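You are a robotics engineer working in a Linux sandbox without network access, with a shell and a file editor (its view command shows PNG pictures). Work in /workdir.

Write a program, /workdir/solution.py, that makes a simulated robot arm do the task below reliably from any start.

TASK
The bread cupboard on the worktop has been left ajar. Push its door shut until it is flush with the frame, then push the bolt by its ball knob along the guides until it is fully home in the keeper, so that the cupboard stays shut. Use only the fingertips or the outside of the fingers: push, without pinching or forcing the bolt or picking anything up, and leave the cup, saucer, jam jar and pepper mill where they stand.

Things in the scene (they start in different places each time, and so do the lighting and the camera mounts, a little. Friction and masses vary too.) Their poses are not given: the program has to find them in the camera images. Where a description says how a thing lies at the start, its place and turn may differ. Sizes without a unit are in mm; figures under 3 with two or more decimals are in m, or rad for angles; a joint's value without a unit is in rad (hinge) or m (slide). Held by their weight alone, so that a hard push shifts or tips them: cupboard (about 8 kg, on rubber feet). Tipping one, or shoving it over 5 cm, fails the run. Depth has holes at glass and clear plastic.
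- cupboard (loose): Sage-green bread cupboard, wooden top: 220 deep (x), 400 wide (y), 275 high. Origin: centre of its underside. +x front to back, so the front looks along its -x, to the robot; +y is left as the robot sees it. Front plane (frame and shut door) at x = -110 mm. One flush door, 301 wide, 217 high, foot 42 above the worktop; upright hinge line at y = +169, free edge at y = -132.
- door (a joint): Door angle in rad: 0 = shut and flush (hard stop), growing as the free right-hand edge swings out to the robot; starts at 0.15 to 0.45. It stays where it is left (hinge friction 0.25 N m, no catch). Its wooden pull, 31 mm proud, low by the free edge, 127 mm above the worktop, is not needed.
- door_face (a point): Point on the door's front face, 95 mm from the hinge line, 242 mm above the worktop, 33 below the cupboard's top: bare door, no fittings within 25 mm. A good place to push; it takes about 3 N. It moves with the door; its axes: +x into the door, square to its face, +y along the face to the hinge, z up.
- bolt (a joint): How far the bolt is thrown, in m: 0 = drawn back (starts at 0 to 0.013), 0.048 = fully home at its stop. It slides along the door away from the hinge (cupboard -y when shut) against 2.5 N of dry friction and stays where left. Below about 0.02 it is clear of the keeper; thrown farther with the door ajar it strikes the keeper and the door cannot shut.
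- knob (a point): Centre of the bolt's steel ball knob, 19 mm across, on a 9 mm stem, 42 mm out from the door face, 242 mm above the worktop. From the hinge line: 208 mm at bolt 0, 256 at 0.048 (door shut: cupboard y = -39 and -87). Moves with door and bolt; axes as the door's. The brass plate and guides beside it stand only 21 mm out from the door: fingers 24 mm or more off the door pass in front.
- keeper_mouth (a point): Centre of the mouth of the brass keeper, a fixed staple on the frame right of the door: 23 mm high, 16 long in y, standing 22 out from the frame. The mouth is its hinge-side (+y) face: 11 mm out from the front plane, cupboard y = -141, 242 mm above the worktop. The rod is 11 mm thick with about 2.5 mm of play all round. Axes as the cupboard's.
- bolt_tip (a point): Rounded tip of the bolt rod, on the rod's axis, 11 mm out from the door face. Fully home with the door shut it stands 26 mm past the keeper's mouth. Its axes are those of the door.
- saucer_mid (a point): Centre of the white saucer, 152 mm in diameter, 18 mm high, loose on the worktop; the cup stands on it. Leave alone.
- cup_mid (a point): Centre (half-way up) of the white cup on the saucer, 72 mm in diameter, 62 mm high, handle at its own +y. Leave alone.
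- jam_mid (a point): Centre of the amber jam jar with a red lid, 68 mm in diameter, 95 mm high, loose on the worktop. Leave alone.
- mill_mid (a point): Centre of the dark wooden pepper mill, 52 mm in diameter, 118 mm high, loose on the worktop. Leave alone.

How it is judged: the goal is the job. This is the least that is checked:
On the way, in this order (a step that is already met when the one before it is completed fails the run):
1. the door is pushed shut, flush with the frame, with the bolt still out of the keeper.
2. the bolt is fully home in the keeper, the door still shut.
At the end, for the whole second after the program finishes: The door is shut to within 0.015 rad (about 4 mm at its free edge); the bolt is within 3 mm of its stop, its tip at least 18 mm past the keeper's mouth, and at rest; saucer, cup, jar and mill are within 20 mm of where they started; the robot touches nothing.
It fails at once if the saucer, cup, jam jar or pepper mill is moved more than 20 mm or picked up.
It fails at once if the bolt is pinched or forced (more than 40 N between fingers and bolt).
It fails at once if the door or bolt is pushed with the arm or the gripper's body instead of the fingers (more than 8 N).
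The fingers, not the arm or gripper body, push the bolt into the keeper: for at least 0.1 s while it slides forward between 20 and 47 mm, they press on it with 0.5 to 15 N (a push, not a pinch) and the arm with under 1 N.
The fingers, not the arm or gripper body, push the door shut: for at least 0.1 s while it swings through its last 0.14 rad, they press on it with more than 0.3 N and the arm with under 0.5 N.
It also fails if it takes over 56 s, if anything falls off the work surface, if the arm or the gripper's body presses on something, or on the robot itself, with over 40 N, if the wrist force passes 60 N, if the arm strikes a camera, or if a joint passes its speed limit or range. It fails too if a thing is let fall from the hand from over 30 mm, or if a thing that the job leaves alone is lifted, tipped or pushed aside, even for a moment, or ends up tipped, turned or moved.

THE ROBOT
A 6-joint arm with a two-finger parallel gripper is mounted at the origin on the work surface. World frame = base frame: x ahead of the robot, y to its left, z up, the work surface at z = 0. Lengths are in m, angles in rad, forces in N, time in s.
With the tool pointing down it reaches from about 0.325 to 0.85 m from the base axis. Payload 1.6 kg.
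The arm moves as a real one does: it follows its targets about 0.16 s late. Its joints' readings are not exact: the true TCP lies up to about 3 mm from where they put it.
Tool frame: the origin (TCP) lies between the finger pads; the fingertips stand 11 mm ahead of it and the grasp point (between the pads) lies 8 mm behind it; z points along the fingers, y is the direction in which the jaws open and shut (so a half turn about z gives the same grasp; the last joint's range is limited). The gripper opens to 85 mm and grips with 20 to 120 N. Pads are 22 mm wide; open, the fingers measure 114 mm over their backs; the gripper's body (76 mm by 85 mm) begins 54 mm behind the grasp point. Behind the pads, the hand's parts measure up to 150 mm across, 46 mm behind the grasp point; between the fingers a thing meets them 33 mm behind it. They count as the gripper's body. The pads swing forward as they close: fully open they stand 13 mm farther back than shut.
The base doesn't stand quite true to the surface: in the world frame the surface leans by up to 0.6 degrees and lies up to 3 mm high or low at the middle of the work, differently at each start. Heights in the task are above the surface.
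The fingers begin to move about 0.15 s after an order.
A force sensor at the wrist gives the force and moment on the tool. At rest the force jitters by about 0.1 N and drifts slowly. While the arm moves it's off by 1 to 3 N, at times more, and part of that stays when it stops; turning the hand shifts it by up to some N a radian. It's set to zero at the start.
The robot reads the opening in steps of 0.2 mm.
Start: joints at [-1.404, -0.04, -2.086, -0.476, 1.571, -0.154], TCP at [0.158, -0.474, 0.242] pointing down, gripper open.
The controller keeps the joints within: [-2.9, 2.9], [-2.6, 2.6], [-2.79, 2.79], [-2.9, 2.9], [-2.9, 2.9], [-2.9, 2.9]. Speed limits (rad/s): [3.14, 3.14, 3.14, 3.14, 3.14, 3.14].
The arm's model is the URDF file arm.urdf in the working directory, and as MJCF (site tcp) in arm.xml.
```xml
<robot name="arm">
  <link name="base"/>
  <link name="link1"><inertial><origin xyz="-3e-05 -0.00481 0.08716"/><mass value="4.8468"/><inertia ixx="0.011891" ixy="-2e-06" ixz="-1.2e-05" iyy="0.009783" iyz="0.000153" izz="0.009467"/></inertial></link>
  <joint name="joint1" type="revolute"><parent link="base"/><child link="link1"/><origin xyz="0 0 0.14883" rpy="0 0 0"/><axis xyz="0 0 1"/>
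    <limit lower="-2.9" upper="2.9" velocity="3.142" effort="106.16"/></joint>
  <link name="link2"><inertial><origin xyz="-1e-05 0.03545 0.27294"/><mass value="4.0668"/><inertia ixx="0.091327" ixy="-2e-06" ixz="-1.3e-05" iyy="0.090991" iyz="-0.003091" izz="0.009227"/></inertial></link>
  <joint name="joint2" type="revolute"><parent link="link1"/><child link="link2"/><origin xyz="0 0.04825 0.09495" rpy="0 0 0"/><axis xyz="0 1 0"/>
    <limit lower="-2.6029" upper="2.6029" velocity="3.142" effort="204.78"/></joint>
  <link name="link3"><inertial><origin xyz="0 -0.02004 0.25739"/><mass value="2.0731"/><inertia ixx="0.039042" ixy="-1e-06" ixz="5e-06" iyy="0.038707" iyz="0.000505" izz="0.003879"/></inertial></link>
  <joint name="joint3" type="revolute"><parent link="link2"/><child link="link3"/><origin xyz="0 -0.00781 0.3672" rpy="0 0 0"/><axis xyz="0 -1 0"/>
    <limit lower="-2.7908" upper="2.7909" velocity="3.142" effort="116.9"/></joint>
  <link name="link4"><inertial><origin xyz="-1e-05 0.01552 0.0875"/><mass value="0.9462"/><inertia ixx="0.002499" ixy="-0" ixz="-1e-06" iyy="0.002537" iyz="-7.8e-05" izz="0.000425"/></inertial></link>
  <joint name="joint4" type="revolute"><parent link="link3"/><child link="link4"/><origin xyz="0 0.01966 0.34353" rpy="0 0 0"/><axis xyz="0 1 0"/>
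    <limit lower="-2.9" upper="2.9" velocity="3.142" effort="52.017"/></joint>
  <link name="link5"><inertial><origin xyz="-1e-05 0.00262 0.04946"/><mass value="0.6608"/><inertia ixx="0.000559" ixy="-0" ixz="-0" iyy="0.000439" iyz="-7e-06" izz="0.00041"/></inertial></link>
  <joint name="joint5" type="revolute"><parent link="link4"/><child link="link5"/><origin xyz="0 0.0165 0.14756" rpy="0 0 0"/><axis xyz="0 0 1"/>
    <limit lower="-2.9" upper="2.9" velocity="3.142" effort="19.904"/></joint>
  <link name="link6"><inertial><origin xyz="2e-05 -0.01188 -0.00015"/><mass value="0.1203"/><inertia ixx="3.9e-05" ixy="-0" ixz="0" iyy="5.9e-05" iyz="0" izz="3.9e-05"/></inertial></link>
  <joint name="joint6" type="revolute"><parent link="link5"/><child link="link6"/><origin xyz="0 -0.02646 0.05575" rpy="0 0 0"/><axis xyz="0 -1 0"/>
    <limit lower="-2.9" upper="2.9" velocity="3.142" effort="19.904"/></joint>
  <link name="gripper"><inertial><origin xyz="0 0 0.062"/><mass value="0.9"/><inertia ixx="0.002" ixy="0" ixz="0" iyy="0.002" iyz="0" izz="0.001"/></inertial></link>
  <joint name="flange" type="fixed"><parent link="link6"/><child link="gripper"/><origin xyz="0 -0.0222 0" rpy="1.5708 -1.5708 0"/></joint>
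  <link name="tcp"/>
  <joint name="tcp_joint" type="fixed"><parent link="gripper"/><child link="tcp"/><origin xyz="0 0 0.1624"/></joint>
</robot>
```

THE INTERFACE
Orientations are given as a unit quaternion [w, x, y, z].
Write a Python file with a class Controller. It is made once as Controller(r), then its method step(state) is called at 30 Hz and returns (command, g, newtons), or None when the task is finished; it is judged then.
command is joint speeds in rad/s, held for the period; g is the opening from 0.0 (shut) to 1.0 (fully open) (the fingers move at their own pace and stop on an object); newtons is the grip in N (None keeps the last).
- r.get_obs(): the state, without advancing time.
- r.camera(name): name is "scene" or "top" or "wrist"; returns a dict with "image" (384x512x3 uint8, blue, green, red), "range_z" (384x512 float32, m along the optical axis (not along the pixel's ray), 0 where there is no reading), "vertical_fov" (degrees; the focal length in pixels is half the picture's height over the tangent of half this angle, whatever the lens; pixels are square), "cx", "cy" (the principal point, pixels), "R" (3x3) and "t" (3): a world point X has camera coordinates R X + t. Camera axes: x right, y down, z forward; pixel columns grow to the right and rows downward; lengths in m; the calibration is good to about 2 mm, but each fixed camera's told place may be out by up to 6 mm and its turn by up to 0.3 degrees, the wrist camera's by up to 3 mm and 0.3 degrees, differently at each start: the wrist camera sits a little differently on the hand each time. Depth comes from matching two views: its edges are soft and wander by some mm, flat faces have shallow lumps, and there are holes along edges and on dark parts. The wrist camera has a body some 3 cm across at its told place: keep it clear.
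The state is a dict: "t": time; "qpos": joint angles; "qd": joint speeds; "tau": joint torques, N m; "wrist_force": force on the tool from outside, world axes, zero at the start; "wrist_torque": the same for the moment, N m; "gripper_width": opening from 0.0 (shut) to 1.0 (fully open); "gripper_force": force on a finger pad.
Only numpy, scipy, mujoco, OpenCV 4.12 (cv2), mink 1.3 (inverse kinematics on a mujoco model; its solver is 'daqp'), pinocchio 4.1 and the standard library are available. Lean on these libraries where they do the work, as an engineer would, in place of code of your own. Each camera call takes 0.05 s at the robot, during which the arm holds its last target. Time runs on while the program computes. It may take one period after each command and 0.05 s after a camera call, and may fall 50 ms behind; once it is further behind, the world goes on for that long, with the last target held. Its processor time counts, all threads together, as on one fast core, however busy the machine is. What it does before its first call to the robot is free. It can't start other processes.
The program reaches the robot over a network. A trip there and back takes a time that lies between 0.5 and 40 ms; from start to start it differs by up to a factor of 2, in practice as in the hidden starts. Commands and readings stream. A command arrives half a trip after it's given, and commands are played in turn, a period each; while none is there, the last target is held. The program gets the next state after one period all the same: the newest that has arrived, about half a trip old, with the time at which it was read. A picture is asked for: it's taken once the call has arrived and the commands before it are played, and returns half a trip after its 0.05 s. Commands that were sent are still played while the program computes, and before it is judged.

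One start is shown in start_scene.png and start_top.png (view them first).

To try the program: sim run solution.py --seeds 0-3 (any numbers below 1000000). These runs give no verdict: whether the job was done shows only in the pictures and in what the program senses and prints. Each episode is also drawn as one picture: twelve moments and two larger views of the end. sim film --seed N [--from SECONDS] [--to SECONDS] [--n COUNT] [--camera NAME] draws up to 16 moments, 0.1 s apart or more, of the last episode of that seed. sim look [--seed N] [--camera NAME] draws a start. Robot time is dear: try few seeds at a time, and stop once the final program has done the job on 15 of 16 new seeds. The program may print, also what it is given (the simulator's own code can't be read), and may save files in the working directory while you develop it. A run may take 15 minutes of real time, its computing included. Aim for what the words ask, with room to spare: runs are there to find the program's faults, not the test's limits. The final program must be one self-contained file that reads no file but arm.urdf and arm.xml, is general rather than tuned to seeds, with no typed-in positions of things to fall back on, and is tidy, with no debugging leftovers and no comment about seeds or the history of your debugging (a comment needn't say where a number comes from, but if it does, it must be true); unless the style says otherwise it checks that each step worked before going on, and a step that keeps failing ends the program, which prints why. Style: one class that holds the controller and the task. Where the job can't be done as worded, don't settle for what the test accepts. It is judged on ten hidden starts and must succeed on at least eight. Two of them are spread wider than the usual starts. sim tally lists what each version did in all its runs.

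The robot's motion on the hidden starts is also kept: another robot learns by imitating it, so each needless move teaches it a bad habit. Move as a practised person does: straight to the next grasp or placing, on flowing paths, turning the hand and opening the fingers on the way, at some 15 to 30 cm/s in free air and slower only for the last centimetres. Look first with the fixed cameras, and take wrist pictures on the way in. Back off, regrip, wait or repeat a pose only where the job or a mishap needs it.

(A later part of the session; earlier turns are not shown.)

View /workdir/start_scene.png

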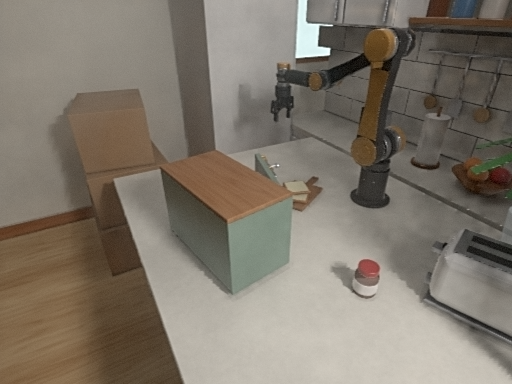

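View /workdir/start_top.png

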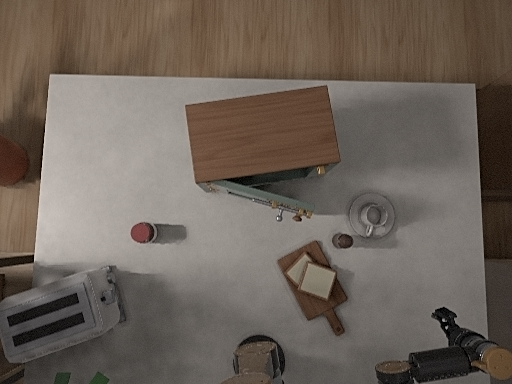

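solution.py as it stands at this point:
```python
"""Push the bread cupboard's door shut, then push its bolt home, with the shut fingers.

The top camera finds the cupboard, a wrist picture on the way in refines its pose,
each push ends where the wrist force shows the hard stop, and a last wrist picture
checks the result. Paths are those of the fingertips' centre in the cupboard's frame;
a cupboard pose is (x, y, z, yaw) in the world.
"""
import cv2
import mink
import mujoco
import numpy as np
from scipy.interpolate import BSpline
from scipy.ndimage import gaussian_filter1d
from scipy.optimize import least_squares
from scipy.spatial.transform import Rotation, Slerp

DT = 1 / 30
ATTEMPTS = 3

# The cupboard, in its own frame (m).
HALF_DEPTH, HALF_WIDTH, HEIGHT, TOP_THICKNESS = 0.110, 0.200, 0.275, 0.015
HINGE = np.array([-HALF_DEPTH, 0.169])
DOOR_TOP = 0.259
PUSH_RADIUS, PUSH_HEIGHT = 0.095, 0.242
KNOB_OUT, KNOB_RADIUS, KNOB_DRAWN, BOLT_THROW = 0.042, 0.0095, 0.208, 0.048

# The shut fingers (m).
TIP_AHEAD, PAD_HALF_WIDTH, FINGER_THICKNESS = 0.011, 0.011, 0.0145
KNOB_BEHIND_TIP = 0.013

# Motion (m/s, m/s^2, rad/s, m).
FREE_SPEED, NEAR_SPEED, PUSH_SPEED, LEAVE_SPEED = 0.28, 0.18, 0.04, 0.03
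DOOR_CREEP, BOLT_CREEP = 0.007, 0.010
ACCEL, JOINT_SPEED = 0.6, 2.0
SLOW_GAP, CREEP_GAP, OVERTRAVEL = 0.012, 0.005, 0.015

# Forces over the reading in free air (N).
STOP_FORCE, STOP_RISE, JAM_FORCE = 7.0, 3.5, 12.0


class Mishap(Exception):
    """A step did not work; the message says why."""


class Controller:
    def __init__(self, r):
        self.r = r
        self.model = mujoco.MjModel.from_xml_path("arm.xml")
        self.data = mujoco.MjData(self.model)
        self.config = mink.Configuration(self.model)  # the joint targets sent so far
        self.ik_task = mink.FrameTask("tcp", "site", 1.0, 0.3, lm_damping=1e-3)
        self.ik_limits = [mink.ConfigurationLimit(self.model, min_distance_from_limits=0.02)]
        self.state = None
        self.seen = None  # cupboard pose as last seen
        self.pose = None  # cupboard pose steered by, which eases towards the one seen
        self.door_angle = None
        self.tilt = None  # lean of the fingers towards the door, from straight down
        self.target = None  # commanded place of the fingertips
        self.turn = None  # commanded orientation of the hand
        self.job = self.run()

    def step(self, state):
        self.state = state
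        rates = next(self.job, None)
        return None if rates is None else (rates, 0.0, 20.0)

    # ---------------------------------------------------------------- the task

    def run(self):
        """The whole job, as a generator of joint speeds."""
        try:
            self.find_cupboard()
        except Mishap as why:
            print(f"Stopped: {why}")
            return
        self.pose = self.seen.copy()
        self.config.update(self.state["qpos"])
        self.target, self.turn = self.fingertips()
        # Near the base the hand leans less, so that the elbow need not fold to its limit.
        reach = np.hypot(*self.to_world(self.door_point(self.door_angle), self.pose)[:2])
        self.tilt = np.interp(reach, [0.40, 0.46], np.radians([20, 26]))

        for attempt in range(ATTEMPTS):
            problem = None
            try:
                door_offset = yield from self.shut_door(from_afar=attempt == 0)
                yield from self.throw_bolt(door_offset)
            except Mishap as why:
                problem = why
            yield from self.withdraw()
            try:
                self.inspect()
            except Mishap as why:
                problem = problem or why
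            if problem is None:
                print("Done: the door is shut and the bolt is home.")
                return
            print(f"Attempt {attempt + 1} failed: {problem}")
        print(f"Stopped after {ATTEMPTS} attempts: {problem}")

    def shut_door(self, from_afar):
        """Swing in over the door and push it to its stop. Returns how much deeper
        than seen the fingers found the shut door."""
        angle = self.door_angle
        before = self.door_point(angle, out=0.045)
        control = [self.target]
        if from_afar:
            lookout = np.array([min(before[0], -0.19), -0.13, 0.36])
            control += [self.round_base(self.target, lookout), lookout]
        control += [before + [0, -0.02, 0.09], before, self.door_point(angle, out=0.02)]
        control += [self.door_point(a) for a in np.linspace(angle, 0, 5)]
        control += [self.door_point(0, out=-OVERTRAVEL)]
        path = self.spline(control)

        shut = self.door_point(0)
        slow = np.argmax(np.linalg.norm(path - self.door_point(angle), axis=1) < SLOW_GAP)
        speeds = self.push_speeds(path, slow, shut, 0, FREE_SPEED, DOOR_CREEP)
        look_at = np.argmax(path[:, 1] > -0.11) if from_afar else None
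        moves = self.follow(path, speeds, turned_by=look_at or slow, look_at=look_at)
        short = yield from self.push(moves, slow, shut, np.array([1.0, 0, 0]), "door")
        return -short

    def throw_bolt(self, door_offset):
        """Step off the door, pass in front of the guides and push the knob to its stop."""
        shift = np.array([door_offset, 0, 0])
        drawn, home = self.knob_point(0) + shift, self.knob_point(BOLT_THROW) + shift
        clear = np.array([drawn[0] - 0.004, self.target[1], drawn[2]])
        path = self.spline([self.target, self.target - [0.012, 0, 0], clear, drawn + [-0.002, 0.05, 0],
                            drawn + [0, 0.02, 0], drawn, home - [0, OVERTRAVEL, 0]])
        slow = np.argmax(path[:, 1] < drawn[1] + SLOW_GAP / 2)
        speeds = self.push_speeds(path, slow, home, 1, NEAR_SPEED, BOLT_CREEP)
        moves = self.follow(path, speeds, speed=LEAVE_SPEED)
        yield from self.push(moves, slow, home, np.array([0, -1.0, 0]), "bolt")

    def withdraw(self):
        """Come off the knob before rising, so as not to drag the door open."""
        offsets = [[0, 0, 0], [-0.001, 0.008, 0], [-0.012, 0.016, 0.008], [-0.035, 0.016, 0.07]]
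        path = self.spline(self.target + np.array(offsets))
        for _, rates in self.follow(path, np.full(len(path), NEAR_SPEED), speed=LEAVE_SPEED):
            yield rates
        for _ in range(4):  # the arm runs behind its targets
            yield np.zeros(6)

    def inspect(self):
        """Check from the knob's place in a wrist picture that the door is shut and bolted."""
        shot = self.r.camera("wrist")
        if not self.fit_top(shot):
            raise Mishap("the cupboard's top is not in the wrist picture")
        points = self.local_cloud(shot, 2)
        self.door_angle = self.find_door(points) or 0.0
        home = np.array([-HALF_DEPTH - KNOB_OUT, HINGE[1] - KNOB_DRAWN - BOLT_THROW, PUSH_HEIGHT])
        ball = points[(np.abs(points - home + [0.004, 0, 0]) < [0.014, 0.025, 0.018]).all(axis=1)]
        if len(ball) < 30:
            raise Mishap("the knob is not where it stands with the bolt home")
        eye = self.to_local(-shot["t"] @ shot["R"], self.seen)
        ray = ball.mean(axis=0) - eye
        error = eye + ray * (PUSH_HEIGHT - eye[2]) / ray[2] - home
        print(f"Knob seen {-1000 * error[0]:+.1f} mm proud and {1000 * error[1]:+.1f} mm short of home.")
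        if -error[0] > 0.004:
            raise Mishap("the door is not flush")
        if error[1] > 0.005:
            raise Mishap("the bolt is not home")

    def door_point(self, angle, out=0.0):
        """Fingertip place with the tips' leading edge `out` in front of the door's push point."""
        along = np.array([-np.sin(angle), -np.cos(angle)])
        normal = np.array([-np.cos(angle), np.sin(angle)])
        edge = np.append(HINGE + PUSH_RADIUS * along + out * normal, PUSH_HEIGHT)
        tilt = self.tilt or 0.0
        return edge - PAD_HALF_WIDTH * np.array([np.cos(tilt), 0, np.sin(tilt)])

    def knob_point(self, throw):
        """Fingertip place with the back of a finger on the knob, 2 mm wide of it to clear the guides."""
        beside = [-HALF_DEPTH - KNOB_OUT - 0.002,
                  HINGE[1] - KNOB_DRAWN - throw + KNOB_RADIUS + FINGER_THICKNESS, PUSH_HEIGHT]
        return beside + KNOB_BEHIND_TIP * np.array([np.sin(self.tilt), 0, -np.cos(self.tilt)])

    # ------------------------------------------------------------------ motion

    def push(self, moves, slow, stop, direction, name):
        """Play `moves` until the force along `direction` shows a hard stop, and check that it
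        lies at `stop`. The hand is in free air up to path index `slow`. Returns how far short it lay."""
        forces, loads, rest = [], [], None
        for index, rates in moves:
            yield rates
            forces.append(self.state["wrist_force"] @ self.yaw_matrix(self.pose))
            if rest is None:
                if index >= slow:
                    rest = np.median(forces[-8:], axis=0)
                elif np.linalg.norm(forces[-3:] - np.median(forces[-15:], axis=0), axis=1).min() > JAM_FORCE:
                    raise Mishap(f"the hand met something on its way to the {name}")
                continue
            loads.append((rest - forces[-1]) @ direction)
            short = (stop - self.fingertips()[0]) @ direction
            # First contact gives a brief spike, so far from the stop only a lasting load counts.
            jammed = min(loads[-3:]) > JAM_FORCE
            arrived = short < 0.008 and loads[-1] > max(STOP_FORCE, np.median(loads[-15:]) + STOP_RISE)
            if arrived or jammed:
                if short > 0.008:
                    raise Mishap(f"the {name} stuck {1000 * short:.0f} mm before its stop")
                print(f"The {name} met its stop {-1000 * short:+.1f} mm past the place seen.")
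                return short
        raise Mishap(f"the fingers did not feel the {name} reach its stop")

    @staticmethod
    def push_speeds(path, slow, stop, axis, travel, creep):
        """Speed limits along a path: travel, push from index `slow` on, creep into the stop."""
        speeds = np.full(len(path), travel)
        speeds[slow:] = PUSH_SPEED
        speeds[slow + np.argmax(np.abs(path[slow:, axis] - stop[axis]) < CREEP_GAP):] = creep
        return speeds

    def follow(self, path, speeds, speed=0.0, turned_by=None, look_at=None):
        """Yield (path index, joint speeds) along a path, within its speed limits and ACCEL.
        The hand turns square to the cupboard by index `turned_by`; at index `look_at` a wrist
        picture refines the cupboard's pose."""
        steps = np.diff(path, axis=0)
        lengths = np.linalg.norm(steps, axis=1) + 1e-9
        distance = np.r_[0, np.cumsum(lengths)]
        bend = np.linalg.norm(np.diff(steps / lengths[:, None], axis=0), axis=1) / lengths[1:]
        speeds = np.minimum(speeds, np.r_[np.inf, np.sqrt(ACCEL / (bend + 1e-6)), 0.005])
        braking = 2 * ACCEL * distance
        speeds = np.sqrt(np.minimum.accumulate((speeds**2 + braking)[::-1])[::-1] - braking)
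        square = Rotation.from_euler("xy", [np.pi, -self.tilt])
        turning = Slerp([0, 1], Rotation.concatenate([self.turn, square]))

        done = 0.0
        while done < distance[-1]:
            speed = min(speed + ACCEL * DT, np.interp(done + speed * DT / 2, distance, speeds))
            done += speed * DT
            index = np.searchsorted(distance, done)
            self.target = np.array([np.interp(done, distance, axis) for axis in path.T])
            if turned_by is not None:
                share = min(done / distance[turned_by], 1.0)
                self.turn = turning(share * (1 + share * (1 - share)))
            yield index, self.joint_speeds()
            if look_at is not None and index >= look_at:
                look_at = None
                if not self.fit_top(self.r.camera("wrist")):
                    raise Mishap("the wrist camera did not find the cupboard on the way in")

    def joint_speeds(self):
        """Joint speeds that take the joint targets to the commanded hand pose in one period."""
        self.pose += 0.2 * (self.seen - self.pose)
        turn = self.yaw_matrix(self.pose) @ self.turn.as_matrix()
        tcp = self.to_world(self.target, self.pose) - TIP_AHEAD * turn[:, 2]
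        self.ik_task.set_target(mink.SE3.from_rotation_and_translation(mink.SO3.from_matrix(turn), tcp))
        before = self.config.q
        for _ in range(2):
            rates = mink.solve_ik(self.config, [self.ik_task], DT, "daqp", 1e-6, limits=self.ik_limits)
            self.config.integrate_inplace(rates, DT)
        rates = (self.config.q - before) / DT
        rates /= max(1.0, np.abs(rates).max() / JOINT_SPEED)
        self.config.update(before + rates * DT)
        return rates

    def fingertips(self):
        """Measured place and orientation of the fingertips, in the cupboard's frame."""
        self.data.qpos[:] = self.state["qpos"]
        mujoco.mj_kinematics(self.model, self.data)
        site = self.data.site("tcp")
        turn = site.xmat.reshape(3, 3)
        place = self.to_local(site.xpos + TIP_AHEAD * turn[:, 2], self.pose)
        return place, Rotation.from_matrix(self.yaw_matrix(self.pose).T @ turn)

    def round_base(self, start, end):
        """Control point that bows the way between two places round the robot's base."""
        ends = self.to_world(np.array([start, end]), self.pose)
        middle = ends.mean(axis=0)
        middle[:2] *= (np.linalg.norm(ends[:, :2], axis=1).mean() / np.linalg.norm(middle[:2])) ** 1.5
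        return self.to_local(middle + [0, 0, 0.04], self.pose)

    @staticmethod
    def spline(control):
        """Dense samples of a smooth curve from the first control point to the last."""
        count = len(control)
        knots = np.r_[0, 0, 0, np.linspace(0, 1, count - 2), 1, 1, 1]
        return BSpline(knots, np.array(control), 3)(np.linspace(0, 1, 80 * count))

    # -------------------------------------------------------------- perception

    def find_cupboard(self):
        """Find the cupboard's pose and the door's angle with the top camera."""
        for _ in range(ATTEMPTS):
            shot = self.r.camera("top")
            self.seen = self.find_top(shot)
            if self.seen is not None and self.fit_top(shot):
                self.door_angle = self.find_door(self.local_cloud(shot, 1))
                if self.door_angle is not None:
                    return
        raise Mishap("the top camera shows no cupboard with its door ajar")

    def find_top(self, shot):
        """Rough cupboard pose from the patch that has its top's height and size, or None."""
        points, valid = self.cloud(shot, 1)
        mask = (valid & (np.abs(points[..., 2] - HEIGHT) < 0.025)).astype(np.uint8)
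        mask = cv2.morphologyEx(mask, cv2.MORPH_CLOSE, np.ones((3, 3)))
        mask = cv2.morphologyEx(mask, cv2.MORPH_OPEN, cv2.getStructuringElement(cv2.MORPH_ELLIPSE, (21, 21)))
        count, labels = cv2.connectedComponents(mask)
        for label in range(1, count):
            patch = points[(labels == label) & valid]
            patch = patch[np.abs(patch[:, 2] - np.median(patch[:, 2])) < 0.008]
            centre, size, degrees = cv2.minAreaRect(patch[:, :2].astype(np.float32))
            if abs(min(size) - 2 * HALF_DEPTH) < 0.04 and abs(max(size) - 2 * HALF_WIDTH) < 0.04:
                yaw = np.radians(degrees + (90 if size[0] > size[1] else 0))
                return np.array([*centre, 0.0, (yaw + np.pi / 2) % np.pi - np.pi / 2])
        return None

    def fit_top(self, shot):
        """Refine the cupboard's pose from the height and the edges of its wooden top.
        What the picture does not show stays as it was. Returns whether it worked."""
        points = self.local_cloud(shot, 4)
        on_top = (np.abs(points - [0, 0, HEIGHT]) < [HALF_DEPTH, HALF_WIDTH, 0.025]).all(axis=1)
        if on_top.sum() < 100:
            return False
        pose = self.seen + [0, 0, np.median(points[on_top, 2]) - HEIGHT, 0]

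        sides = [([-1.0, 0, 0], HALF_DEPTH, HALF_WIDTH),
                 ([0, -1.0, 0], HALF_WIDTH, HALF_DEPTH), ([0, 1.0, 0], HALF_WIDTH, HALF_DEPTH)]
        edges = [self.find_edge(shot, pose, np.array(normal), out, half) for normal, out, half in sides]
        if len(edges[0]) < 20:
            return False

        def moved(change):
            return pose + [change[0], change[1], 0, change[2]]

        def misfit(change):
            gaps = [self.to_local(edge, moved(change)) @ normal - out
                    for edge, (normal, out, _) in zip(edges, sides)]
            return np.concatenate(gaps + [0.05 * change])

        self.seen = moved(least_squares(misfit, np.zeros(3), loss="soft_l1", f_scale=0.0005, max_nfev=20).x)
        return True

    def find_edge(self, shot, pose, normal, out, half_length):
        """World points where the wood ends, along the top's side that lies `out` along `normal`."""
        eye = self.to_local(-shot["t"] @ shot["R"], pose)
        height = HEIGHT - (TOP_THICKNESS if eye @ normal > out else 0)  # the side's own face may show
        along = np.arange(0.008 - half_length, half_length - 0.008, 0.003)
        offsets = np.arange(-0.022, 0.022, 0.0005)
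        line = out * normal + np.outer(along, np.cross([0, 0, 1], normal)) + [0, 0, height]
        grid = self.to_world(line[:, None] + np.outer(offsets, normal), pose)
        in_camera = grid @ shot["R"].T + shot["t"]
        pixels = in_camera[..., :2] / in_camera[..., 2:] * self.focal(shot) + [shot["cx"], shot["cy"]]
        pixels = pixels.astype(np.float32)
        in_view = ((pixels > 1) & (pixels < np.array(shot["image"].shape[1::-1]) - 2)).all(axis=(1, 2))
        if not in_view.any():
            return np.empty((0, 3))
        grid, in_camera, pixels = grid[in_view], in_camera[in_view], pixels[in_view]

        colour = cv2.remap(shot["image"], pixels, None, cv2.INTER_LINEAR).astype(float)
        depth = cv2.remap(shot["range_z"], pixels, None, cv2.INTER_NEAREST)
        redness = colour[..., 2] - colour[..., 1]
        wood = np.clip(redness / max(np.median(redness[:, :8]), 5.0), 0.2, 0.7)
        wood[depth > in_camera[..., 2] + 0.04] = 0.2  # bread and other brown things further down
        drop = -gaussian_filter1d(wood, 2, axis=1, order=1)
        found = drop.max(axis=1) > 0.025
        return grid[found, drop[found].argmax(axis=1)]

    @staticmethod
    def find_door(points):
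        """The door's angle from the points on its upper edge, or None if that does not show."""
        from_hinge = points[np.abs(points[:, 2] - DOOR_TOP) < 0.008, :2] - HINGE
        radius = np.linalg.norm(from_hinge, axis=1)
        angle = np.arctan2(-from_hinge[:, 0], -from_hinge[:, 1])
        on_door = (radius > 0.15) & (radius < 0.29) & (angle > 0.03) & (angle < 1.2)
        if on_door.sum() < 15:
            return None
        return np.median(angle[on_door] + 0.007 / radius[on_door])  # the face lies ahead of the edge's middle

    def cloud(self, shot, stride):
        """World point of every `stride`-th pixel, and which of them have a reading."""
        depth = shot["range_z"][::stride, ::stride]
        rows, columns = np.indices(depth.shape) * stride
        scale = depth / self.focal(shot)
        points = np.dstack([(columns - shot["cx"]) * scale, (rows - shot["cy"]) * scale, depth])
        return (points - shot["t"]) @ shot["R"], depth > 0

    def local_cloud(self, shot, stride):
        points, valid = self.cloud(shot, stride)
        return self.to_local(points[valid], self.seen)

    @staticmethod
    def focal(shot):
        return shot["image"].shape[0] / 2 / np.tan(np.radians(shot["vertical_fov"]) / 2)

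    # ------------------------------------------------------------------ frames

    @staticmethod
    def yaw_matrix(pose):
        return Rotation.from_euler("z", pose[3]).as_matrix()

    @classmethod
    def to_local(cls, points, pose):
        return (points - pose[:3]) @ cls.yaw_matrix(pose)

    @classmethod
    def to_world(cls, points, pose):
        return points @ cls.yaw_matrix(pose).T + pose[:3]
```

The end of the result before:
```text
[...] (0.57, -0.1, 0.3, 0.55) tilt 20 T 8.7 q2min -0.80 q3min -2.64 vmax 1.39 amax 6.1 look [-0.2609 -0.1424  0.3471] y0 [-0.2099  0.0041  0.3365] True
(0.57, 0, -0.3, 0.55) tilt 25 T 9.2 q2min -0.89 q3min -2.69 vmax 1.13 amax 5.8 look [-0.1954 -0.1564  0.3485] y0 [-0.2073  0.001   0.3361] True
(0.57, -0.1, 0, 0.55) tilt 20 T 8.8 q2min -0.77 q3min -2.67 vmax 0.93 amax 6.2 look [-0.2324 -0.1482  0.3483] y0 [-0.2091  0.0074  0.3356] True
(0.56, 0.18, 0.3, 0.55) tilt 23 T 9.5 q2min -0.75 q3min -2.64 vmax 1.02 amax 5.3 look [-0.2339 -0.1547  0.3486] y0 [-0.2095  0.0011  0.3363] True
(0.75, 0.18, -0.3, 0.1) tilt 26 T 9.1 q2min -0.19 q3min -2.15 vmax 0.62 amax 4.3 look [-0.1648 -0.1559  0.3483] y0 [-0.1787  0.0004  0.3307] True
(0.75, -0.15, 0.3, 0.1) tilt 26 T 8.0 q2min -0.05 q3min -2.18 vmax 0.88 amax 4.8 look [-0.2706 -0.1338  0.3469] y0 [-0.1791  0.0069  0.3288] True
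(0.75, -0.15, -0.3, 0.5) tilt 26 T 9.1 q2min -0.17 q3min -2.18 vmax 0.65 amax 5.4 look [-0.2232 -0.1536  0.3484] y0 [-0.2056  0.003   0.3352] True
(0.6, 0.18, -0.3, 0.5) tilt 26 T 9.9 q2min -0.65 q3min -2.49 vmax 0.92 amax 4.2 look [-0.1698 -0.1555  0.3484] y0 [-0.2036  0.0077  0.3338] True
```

```bash
cd /workdir; python3 - <<'E'
s=open('solution.py').read()
s=s.replace("lookout = np.array([min(before[0], -0.19), -0.13, 0.36])","lookout = np.array([-0.18, -0.13, 0.355])")
s=s.replace("path[:, 1] > -0.11","path[:, 1] > -0.07")
open('solution.py','w').write(s)
import pickle,glob,numpy as np
from solution import *
C=Controller(None);c=pickle.load(open(sorted(glob.glob('data/g*'))[0],'rb'))['scene'];P,ok=C.cloud(c,1);P=P[ok]
for z in np.arange(.1,.9,.1):
    m=(P[:,2]>z)&(P[:,2]<z+.1)&(P[:,0]<-.15)&(P[:,1]>-.2)&(P[:,1]<.5)
    print(round(z,1),np.percentile(P[m,0],99).round(2) if m.any() else None)
E
python3 t.py | tail -11; cat solution.py wrap.py > dev.py; sim run dev.py --seeds 1-4
```

```text
0.1 -0.41
0.2 -0.29
0.3 -0.68
0.4 -0.68
0.5 -0.67
0.6 -0.5
0.7 None
0.8 None
(0.66, 0.05, 0, 0.3) tilt 26 T 8.8 q2min -0.39 q3min -2.46 vmax 0.89 amax 4.8 look [-0.194  -0.1155  0.3445] y0 [-0.1877  0.0045  0.3305] True
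(0.6, 0.1, 0, 0.45) tilt 26 T 9.2 q2min -0.63 q3min -2.60 vmax 0.98 amax 4.9 look [-0.1913 -0.1095  0.3442] y0 [-0.194   0.0017  0.3329] True
(0.6, -0.06, 0.2, 0.45) tilt 22 T 8.7 q2min -0.65 q3min -2.66 vmax 0.95 amax 5.8 look [-0.2114 -0.1129  0.3451] y0 [-0.1951  0.0057  0.3326] True
(0.57, -0.1, 0.3, 0.55) tilt 20 T 8.8 q2min -0.80 q3min -2.64 vmax 1.08 amax 6.1 look [-0.2187 -0.1118  0.3452] y0 [-0.1989  0.006   0.3342] True
(0.57, 0, -0.3, 0.55) tilt 25 T 9.3 q2min -0.79 q3min -2.69 vmax 1.11 amax 5.7 look [-0.1808 -0.1144  0.3446] y0 [-0.1969  0.0052  0.3334] True
(0.57, -0.1, 0, 0.55) tilt 20 T 8.8 q2min -0.75 q3min -2.67 vmax 0.92 amax 6.2 look [-0.2033 -0.1157  0.3452] y0 [-0.1983  0.0045  0.3343] True
(0.56, 0.18, 0.3, 0.55) tilt 23 T 9.6 q2min -0.68 q3min -2.64 vmax 1.00 amax 5.3 look [-0.204  -0.1092  0.3445] y0 [-0.1985  0.002   0.3342] True
(0.75, 0.18, -0.3, 0.1) tilt 26 T 9.1 q2min -0.17 q3min -2.14 vmax 0.60 amax 4.3 look [-0.1658 -0.1116  0.3437] y0 [-0.1756  0.0076  0.3269] True
(0.75, -0.15, 0.3, 0.1) tilt 26 T 8.0 q2min -0.04 q3min -2.18 vmax 0.79 amax 4.8 look [-0.2232 -0.1051  0.345 ] y0 [-0.1766  0.0025  0.3288] True
(0.75, -0.15, -0.3, 0.5) tilt 26 T 9.1 q2min -0.12 q3min -2.18 vmax 0.63 amax 5.4 look [-0.1984 -0.109   0.3446] y0 [-0.1961  0.0022  0.3335] True
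(0.6, 0.18, -0.3, 0.5) tilt 26 T 9.9 q2min -0.58 q3min -2.49 vmax 0.86 amax 4.2 look [-0.1662 -0.1134  0.3441] y0 [-0.1941  0.0039  0.3328] True
seed 1: ran (11.79 s)
  peaks (forces smoothed over 0.04 s; joint_speed as a share of its limit): {'wrist_N': 13.19, 'joint_speed': 0.24}
  printed:
    The door met its stop +1.8 mm past the place seen.
    The bolt met its stop +4.3 mm past the place seen.
    Knob seen +0.8 mm proud and -2.0 mm short of home.
    Done: the door is shut and the bolt is home.
    logs/219818_4070.pkl t=10.43 cpu [0.063 0.013 0.01  0.002 0.001]
seed 2: ran (11.32 s)
  peaks (forces smoothed over 0.04 s; joint_speed as a share of its limit): {'wrist_N': 12.29, 'joint_speed': 0.22}
  printed:
    The door met its stop +2.7 mm past the place seen.
    The bolt met its stop +1.9 mm past the place seen.
    Knob seen +1.1 mm proud and -2.1 mm short of home.
    Done: the door is shut and the bolt is home.
    logs/219817_4068.pkl t=9.97 cpu [0.058 0.014 0.012 0.002 0.002]
seed 3: ran (10.92 s)
  peaks (forces smoothed over 0.04 s; joint_speed as a share of its limit): {'wrist_N': 12.07, 'joint_speed': 0.22}
  printed:
    The door met its stop +0.8 mm past the place seen.
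    The bolt met its stop +2.8 mm past the place seen.
    Knob seen +1.8 mm proud and -2.4 mm short of home.
    Done: the door is shut and the bolt is home.
    logs/219816_4071.pkl t=9.57 cpu [0.06  0.015 0.011 0.002 0.001]
seed 4: ran (10.78 s)
  peaks (forces smoothed over 0.04 s; joint_speed as a share of its limit): {'wrist_N': 11.89, 'joint_speed': 0.22}
  printed:
    The door met its stop +0.2 mm past the place seen.
    The bolt met its stop +1.2 mm past the place seen.
    Knob seen +1.2 mm proud and -1.4 mm short of home.
    Done: the door is shut and the bolt is home.
    logs/219817_4073.pkl t=9.43 cpu [0.061 0.014 0.014 0.001 0.001]
seed 1 drawn, picture: /workdir/pics/film_12_1.png
seed 2 drawn, picture: /workdir/pics/film_12_2.png
seed 3 drawn, picture: /workdir/pics/film_12_3.png
seed 4 drawn, picture: /workdir/pics/film_12_4.png
4 run
```

```bash
cd /workdir; python3 pl.py logs/219818_4070.pkl logs/219817_4068.pkl logs/219816_4071.pkl logs/219817_4073.pkl; cp m2.png m3.png; python3 pl.py logs/219818_4070.pkl logs/219817_4073.pkl; sim film --seed 3 --from 2.5 --to 9.5 --n 16 --camera wrist
```

View /workdir/m.png

View /workdir/m3.png

```text
picture: /workdir/pics/part_0_3.png
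```

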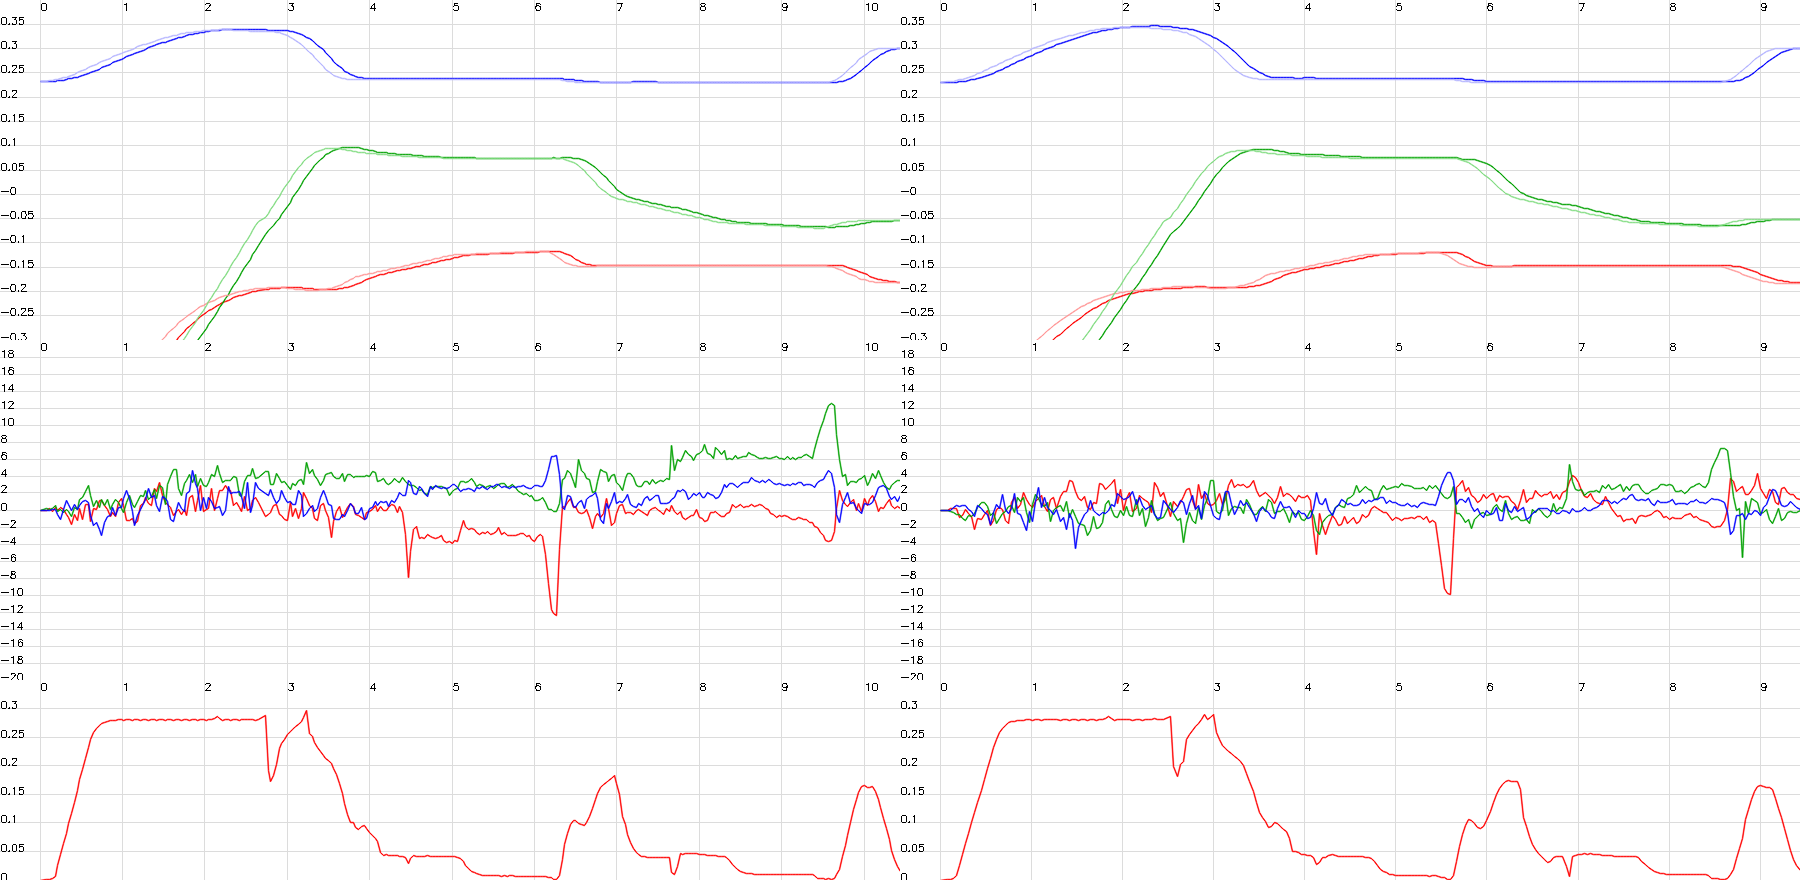

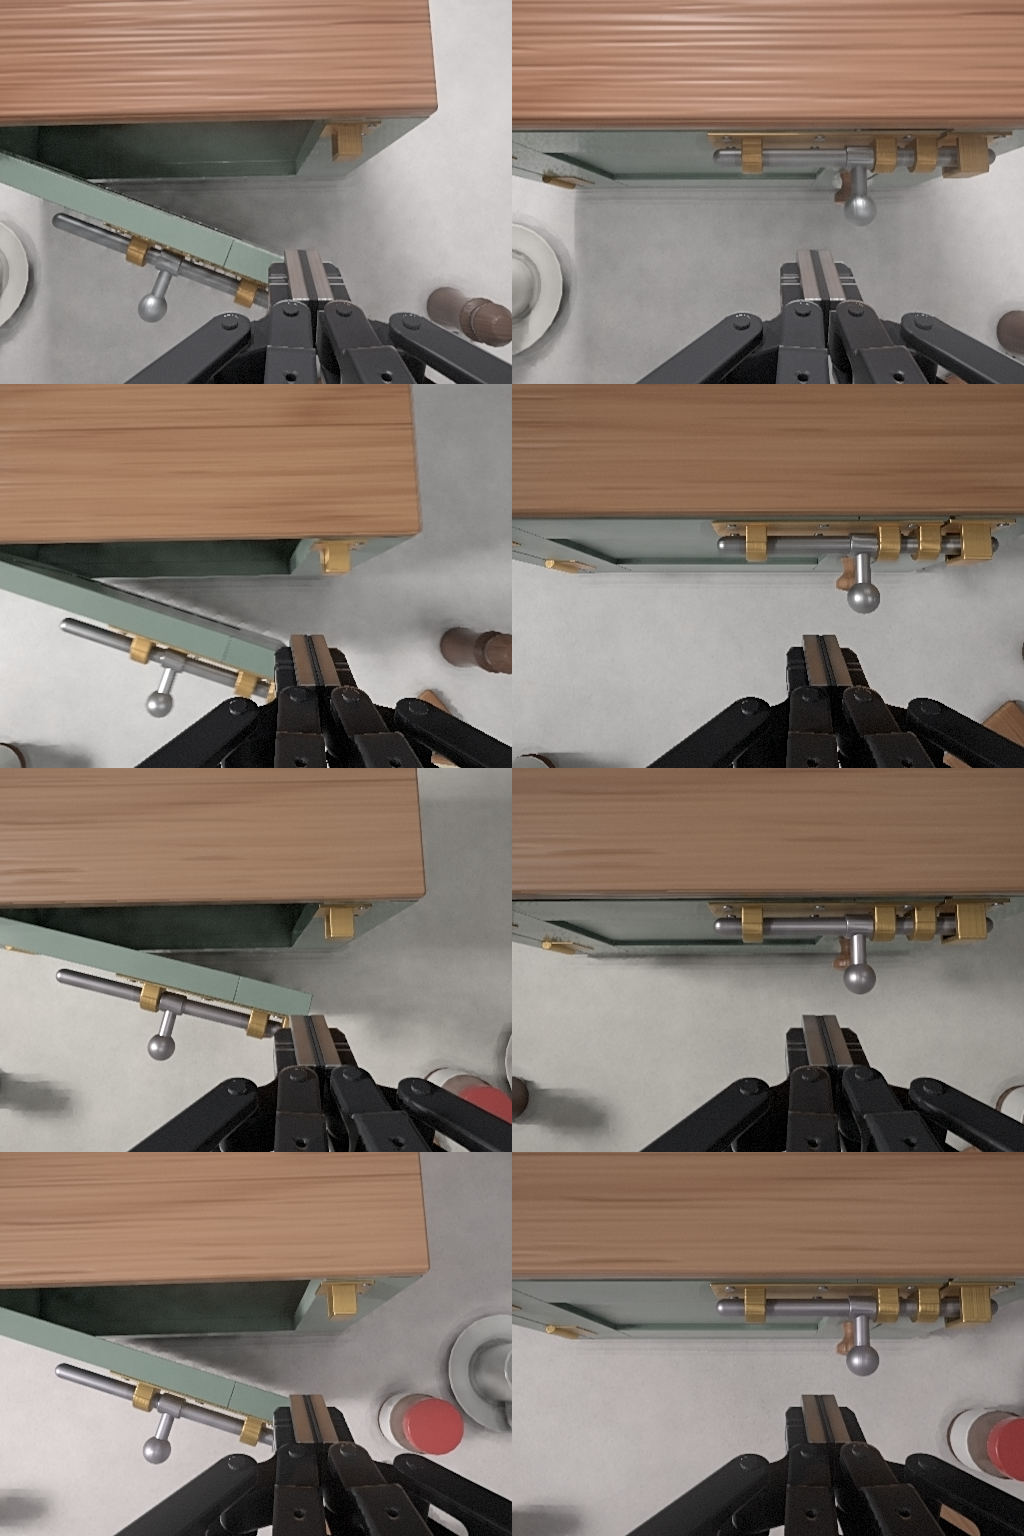

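View /workdir/pics/part_0_3.png

```bash
cd /workdir; cat > z.py <<'E'
import sys,pickle,cv2,numpy as np
o=[];
for f in sys.argv[1:]:
    L=pickle.load(open(f,'rb'));c=L['shots'][-1][2];o.append(cv2.resize(c['image'][100:240,272:],None,fx=2 if len(sys.argv)>6 else 4,fy=2 if len(sys.argv)>6 else 4,interpolation=cv2.INTER_CUBIC))
n=4 if len(o)>4 else 2
while len(o)%n:o.append(o[0]*0)
cv2.imwrite('m.png',np.vstack([np.hstack(o[i:i+n]) for i in range(0,len(o),n)]))
E
python3 z.py logs/219818_4070.pkl logs/219817_4068.pkl logs/219816_4071.pkl logs/219817_4073.pkl
```

View /workdir/m.png

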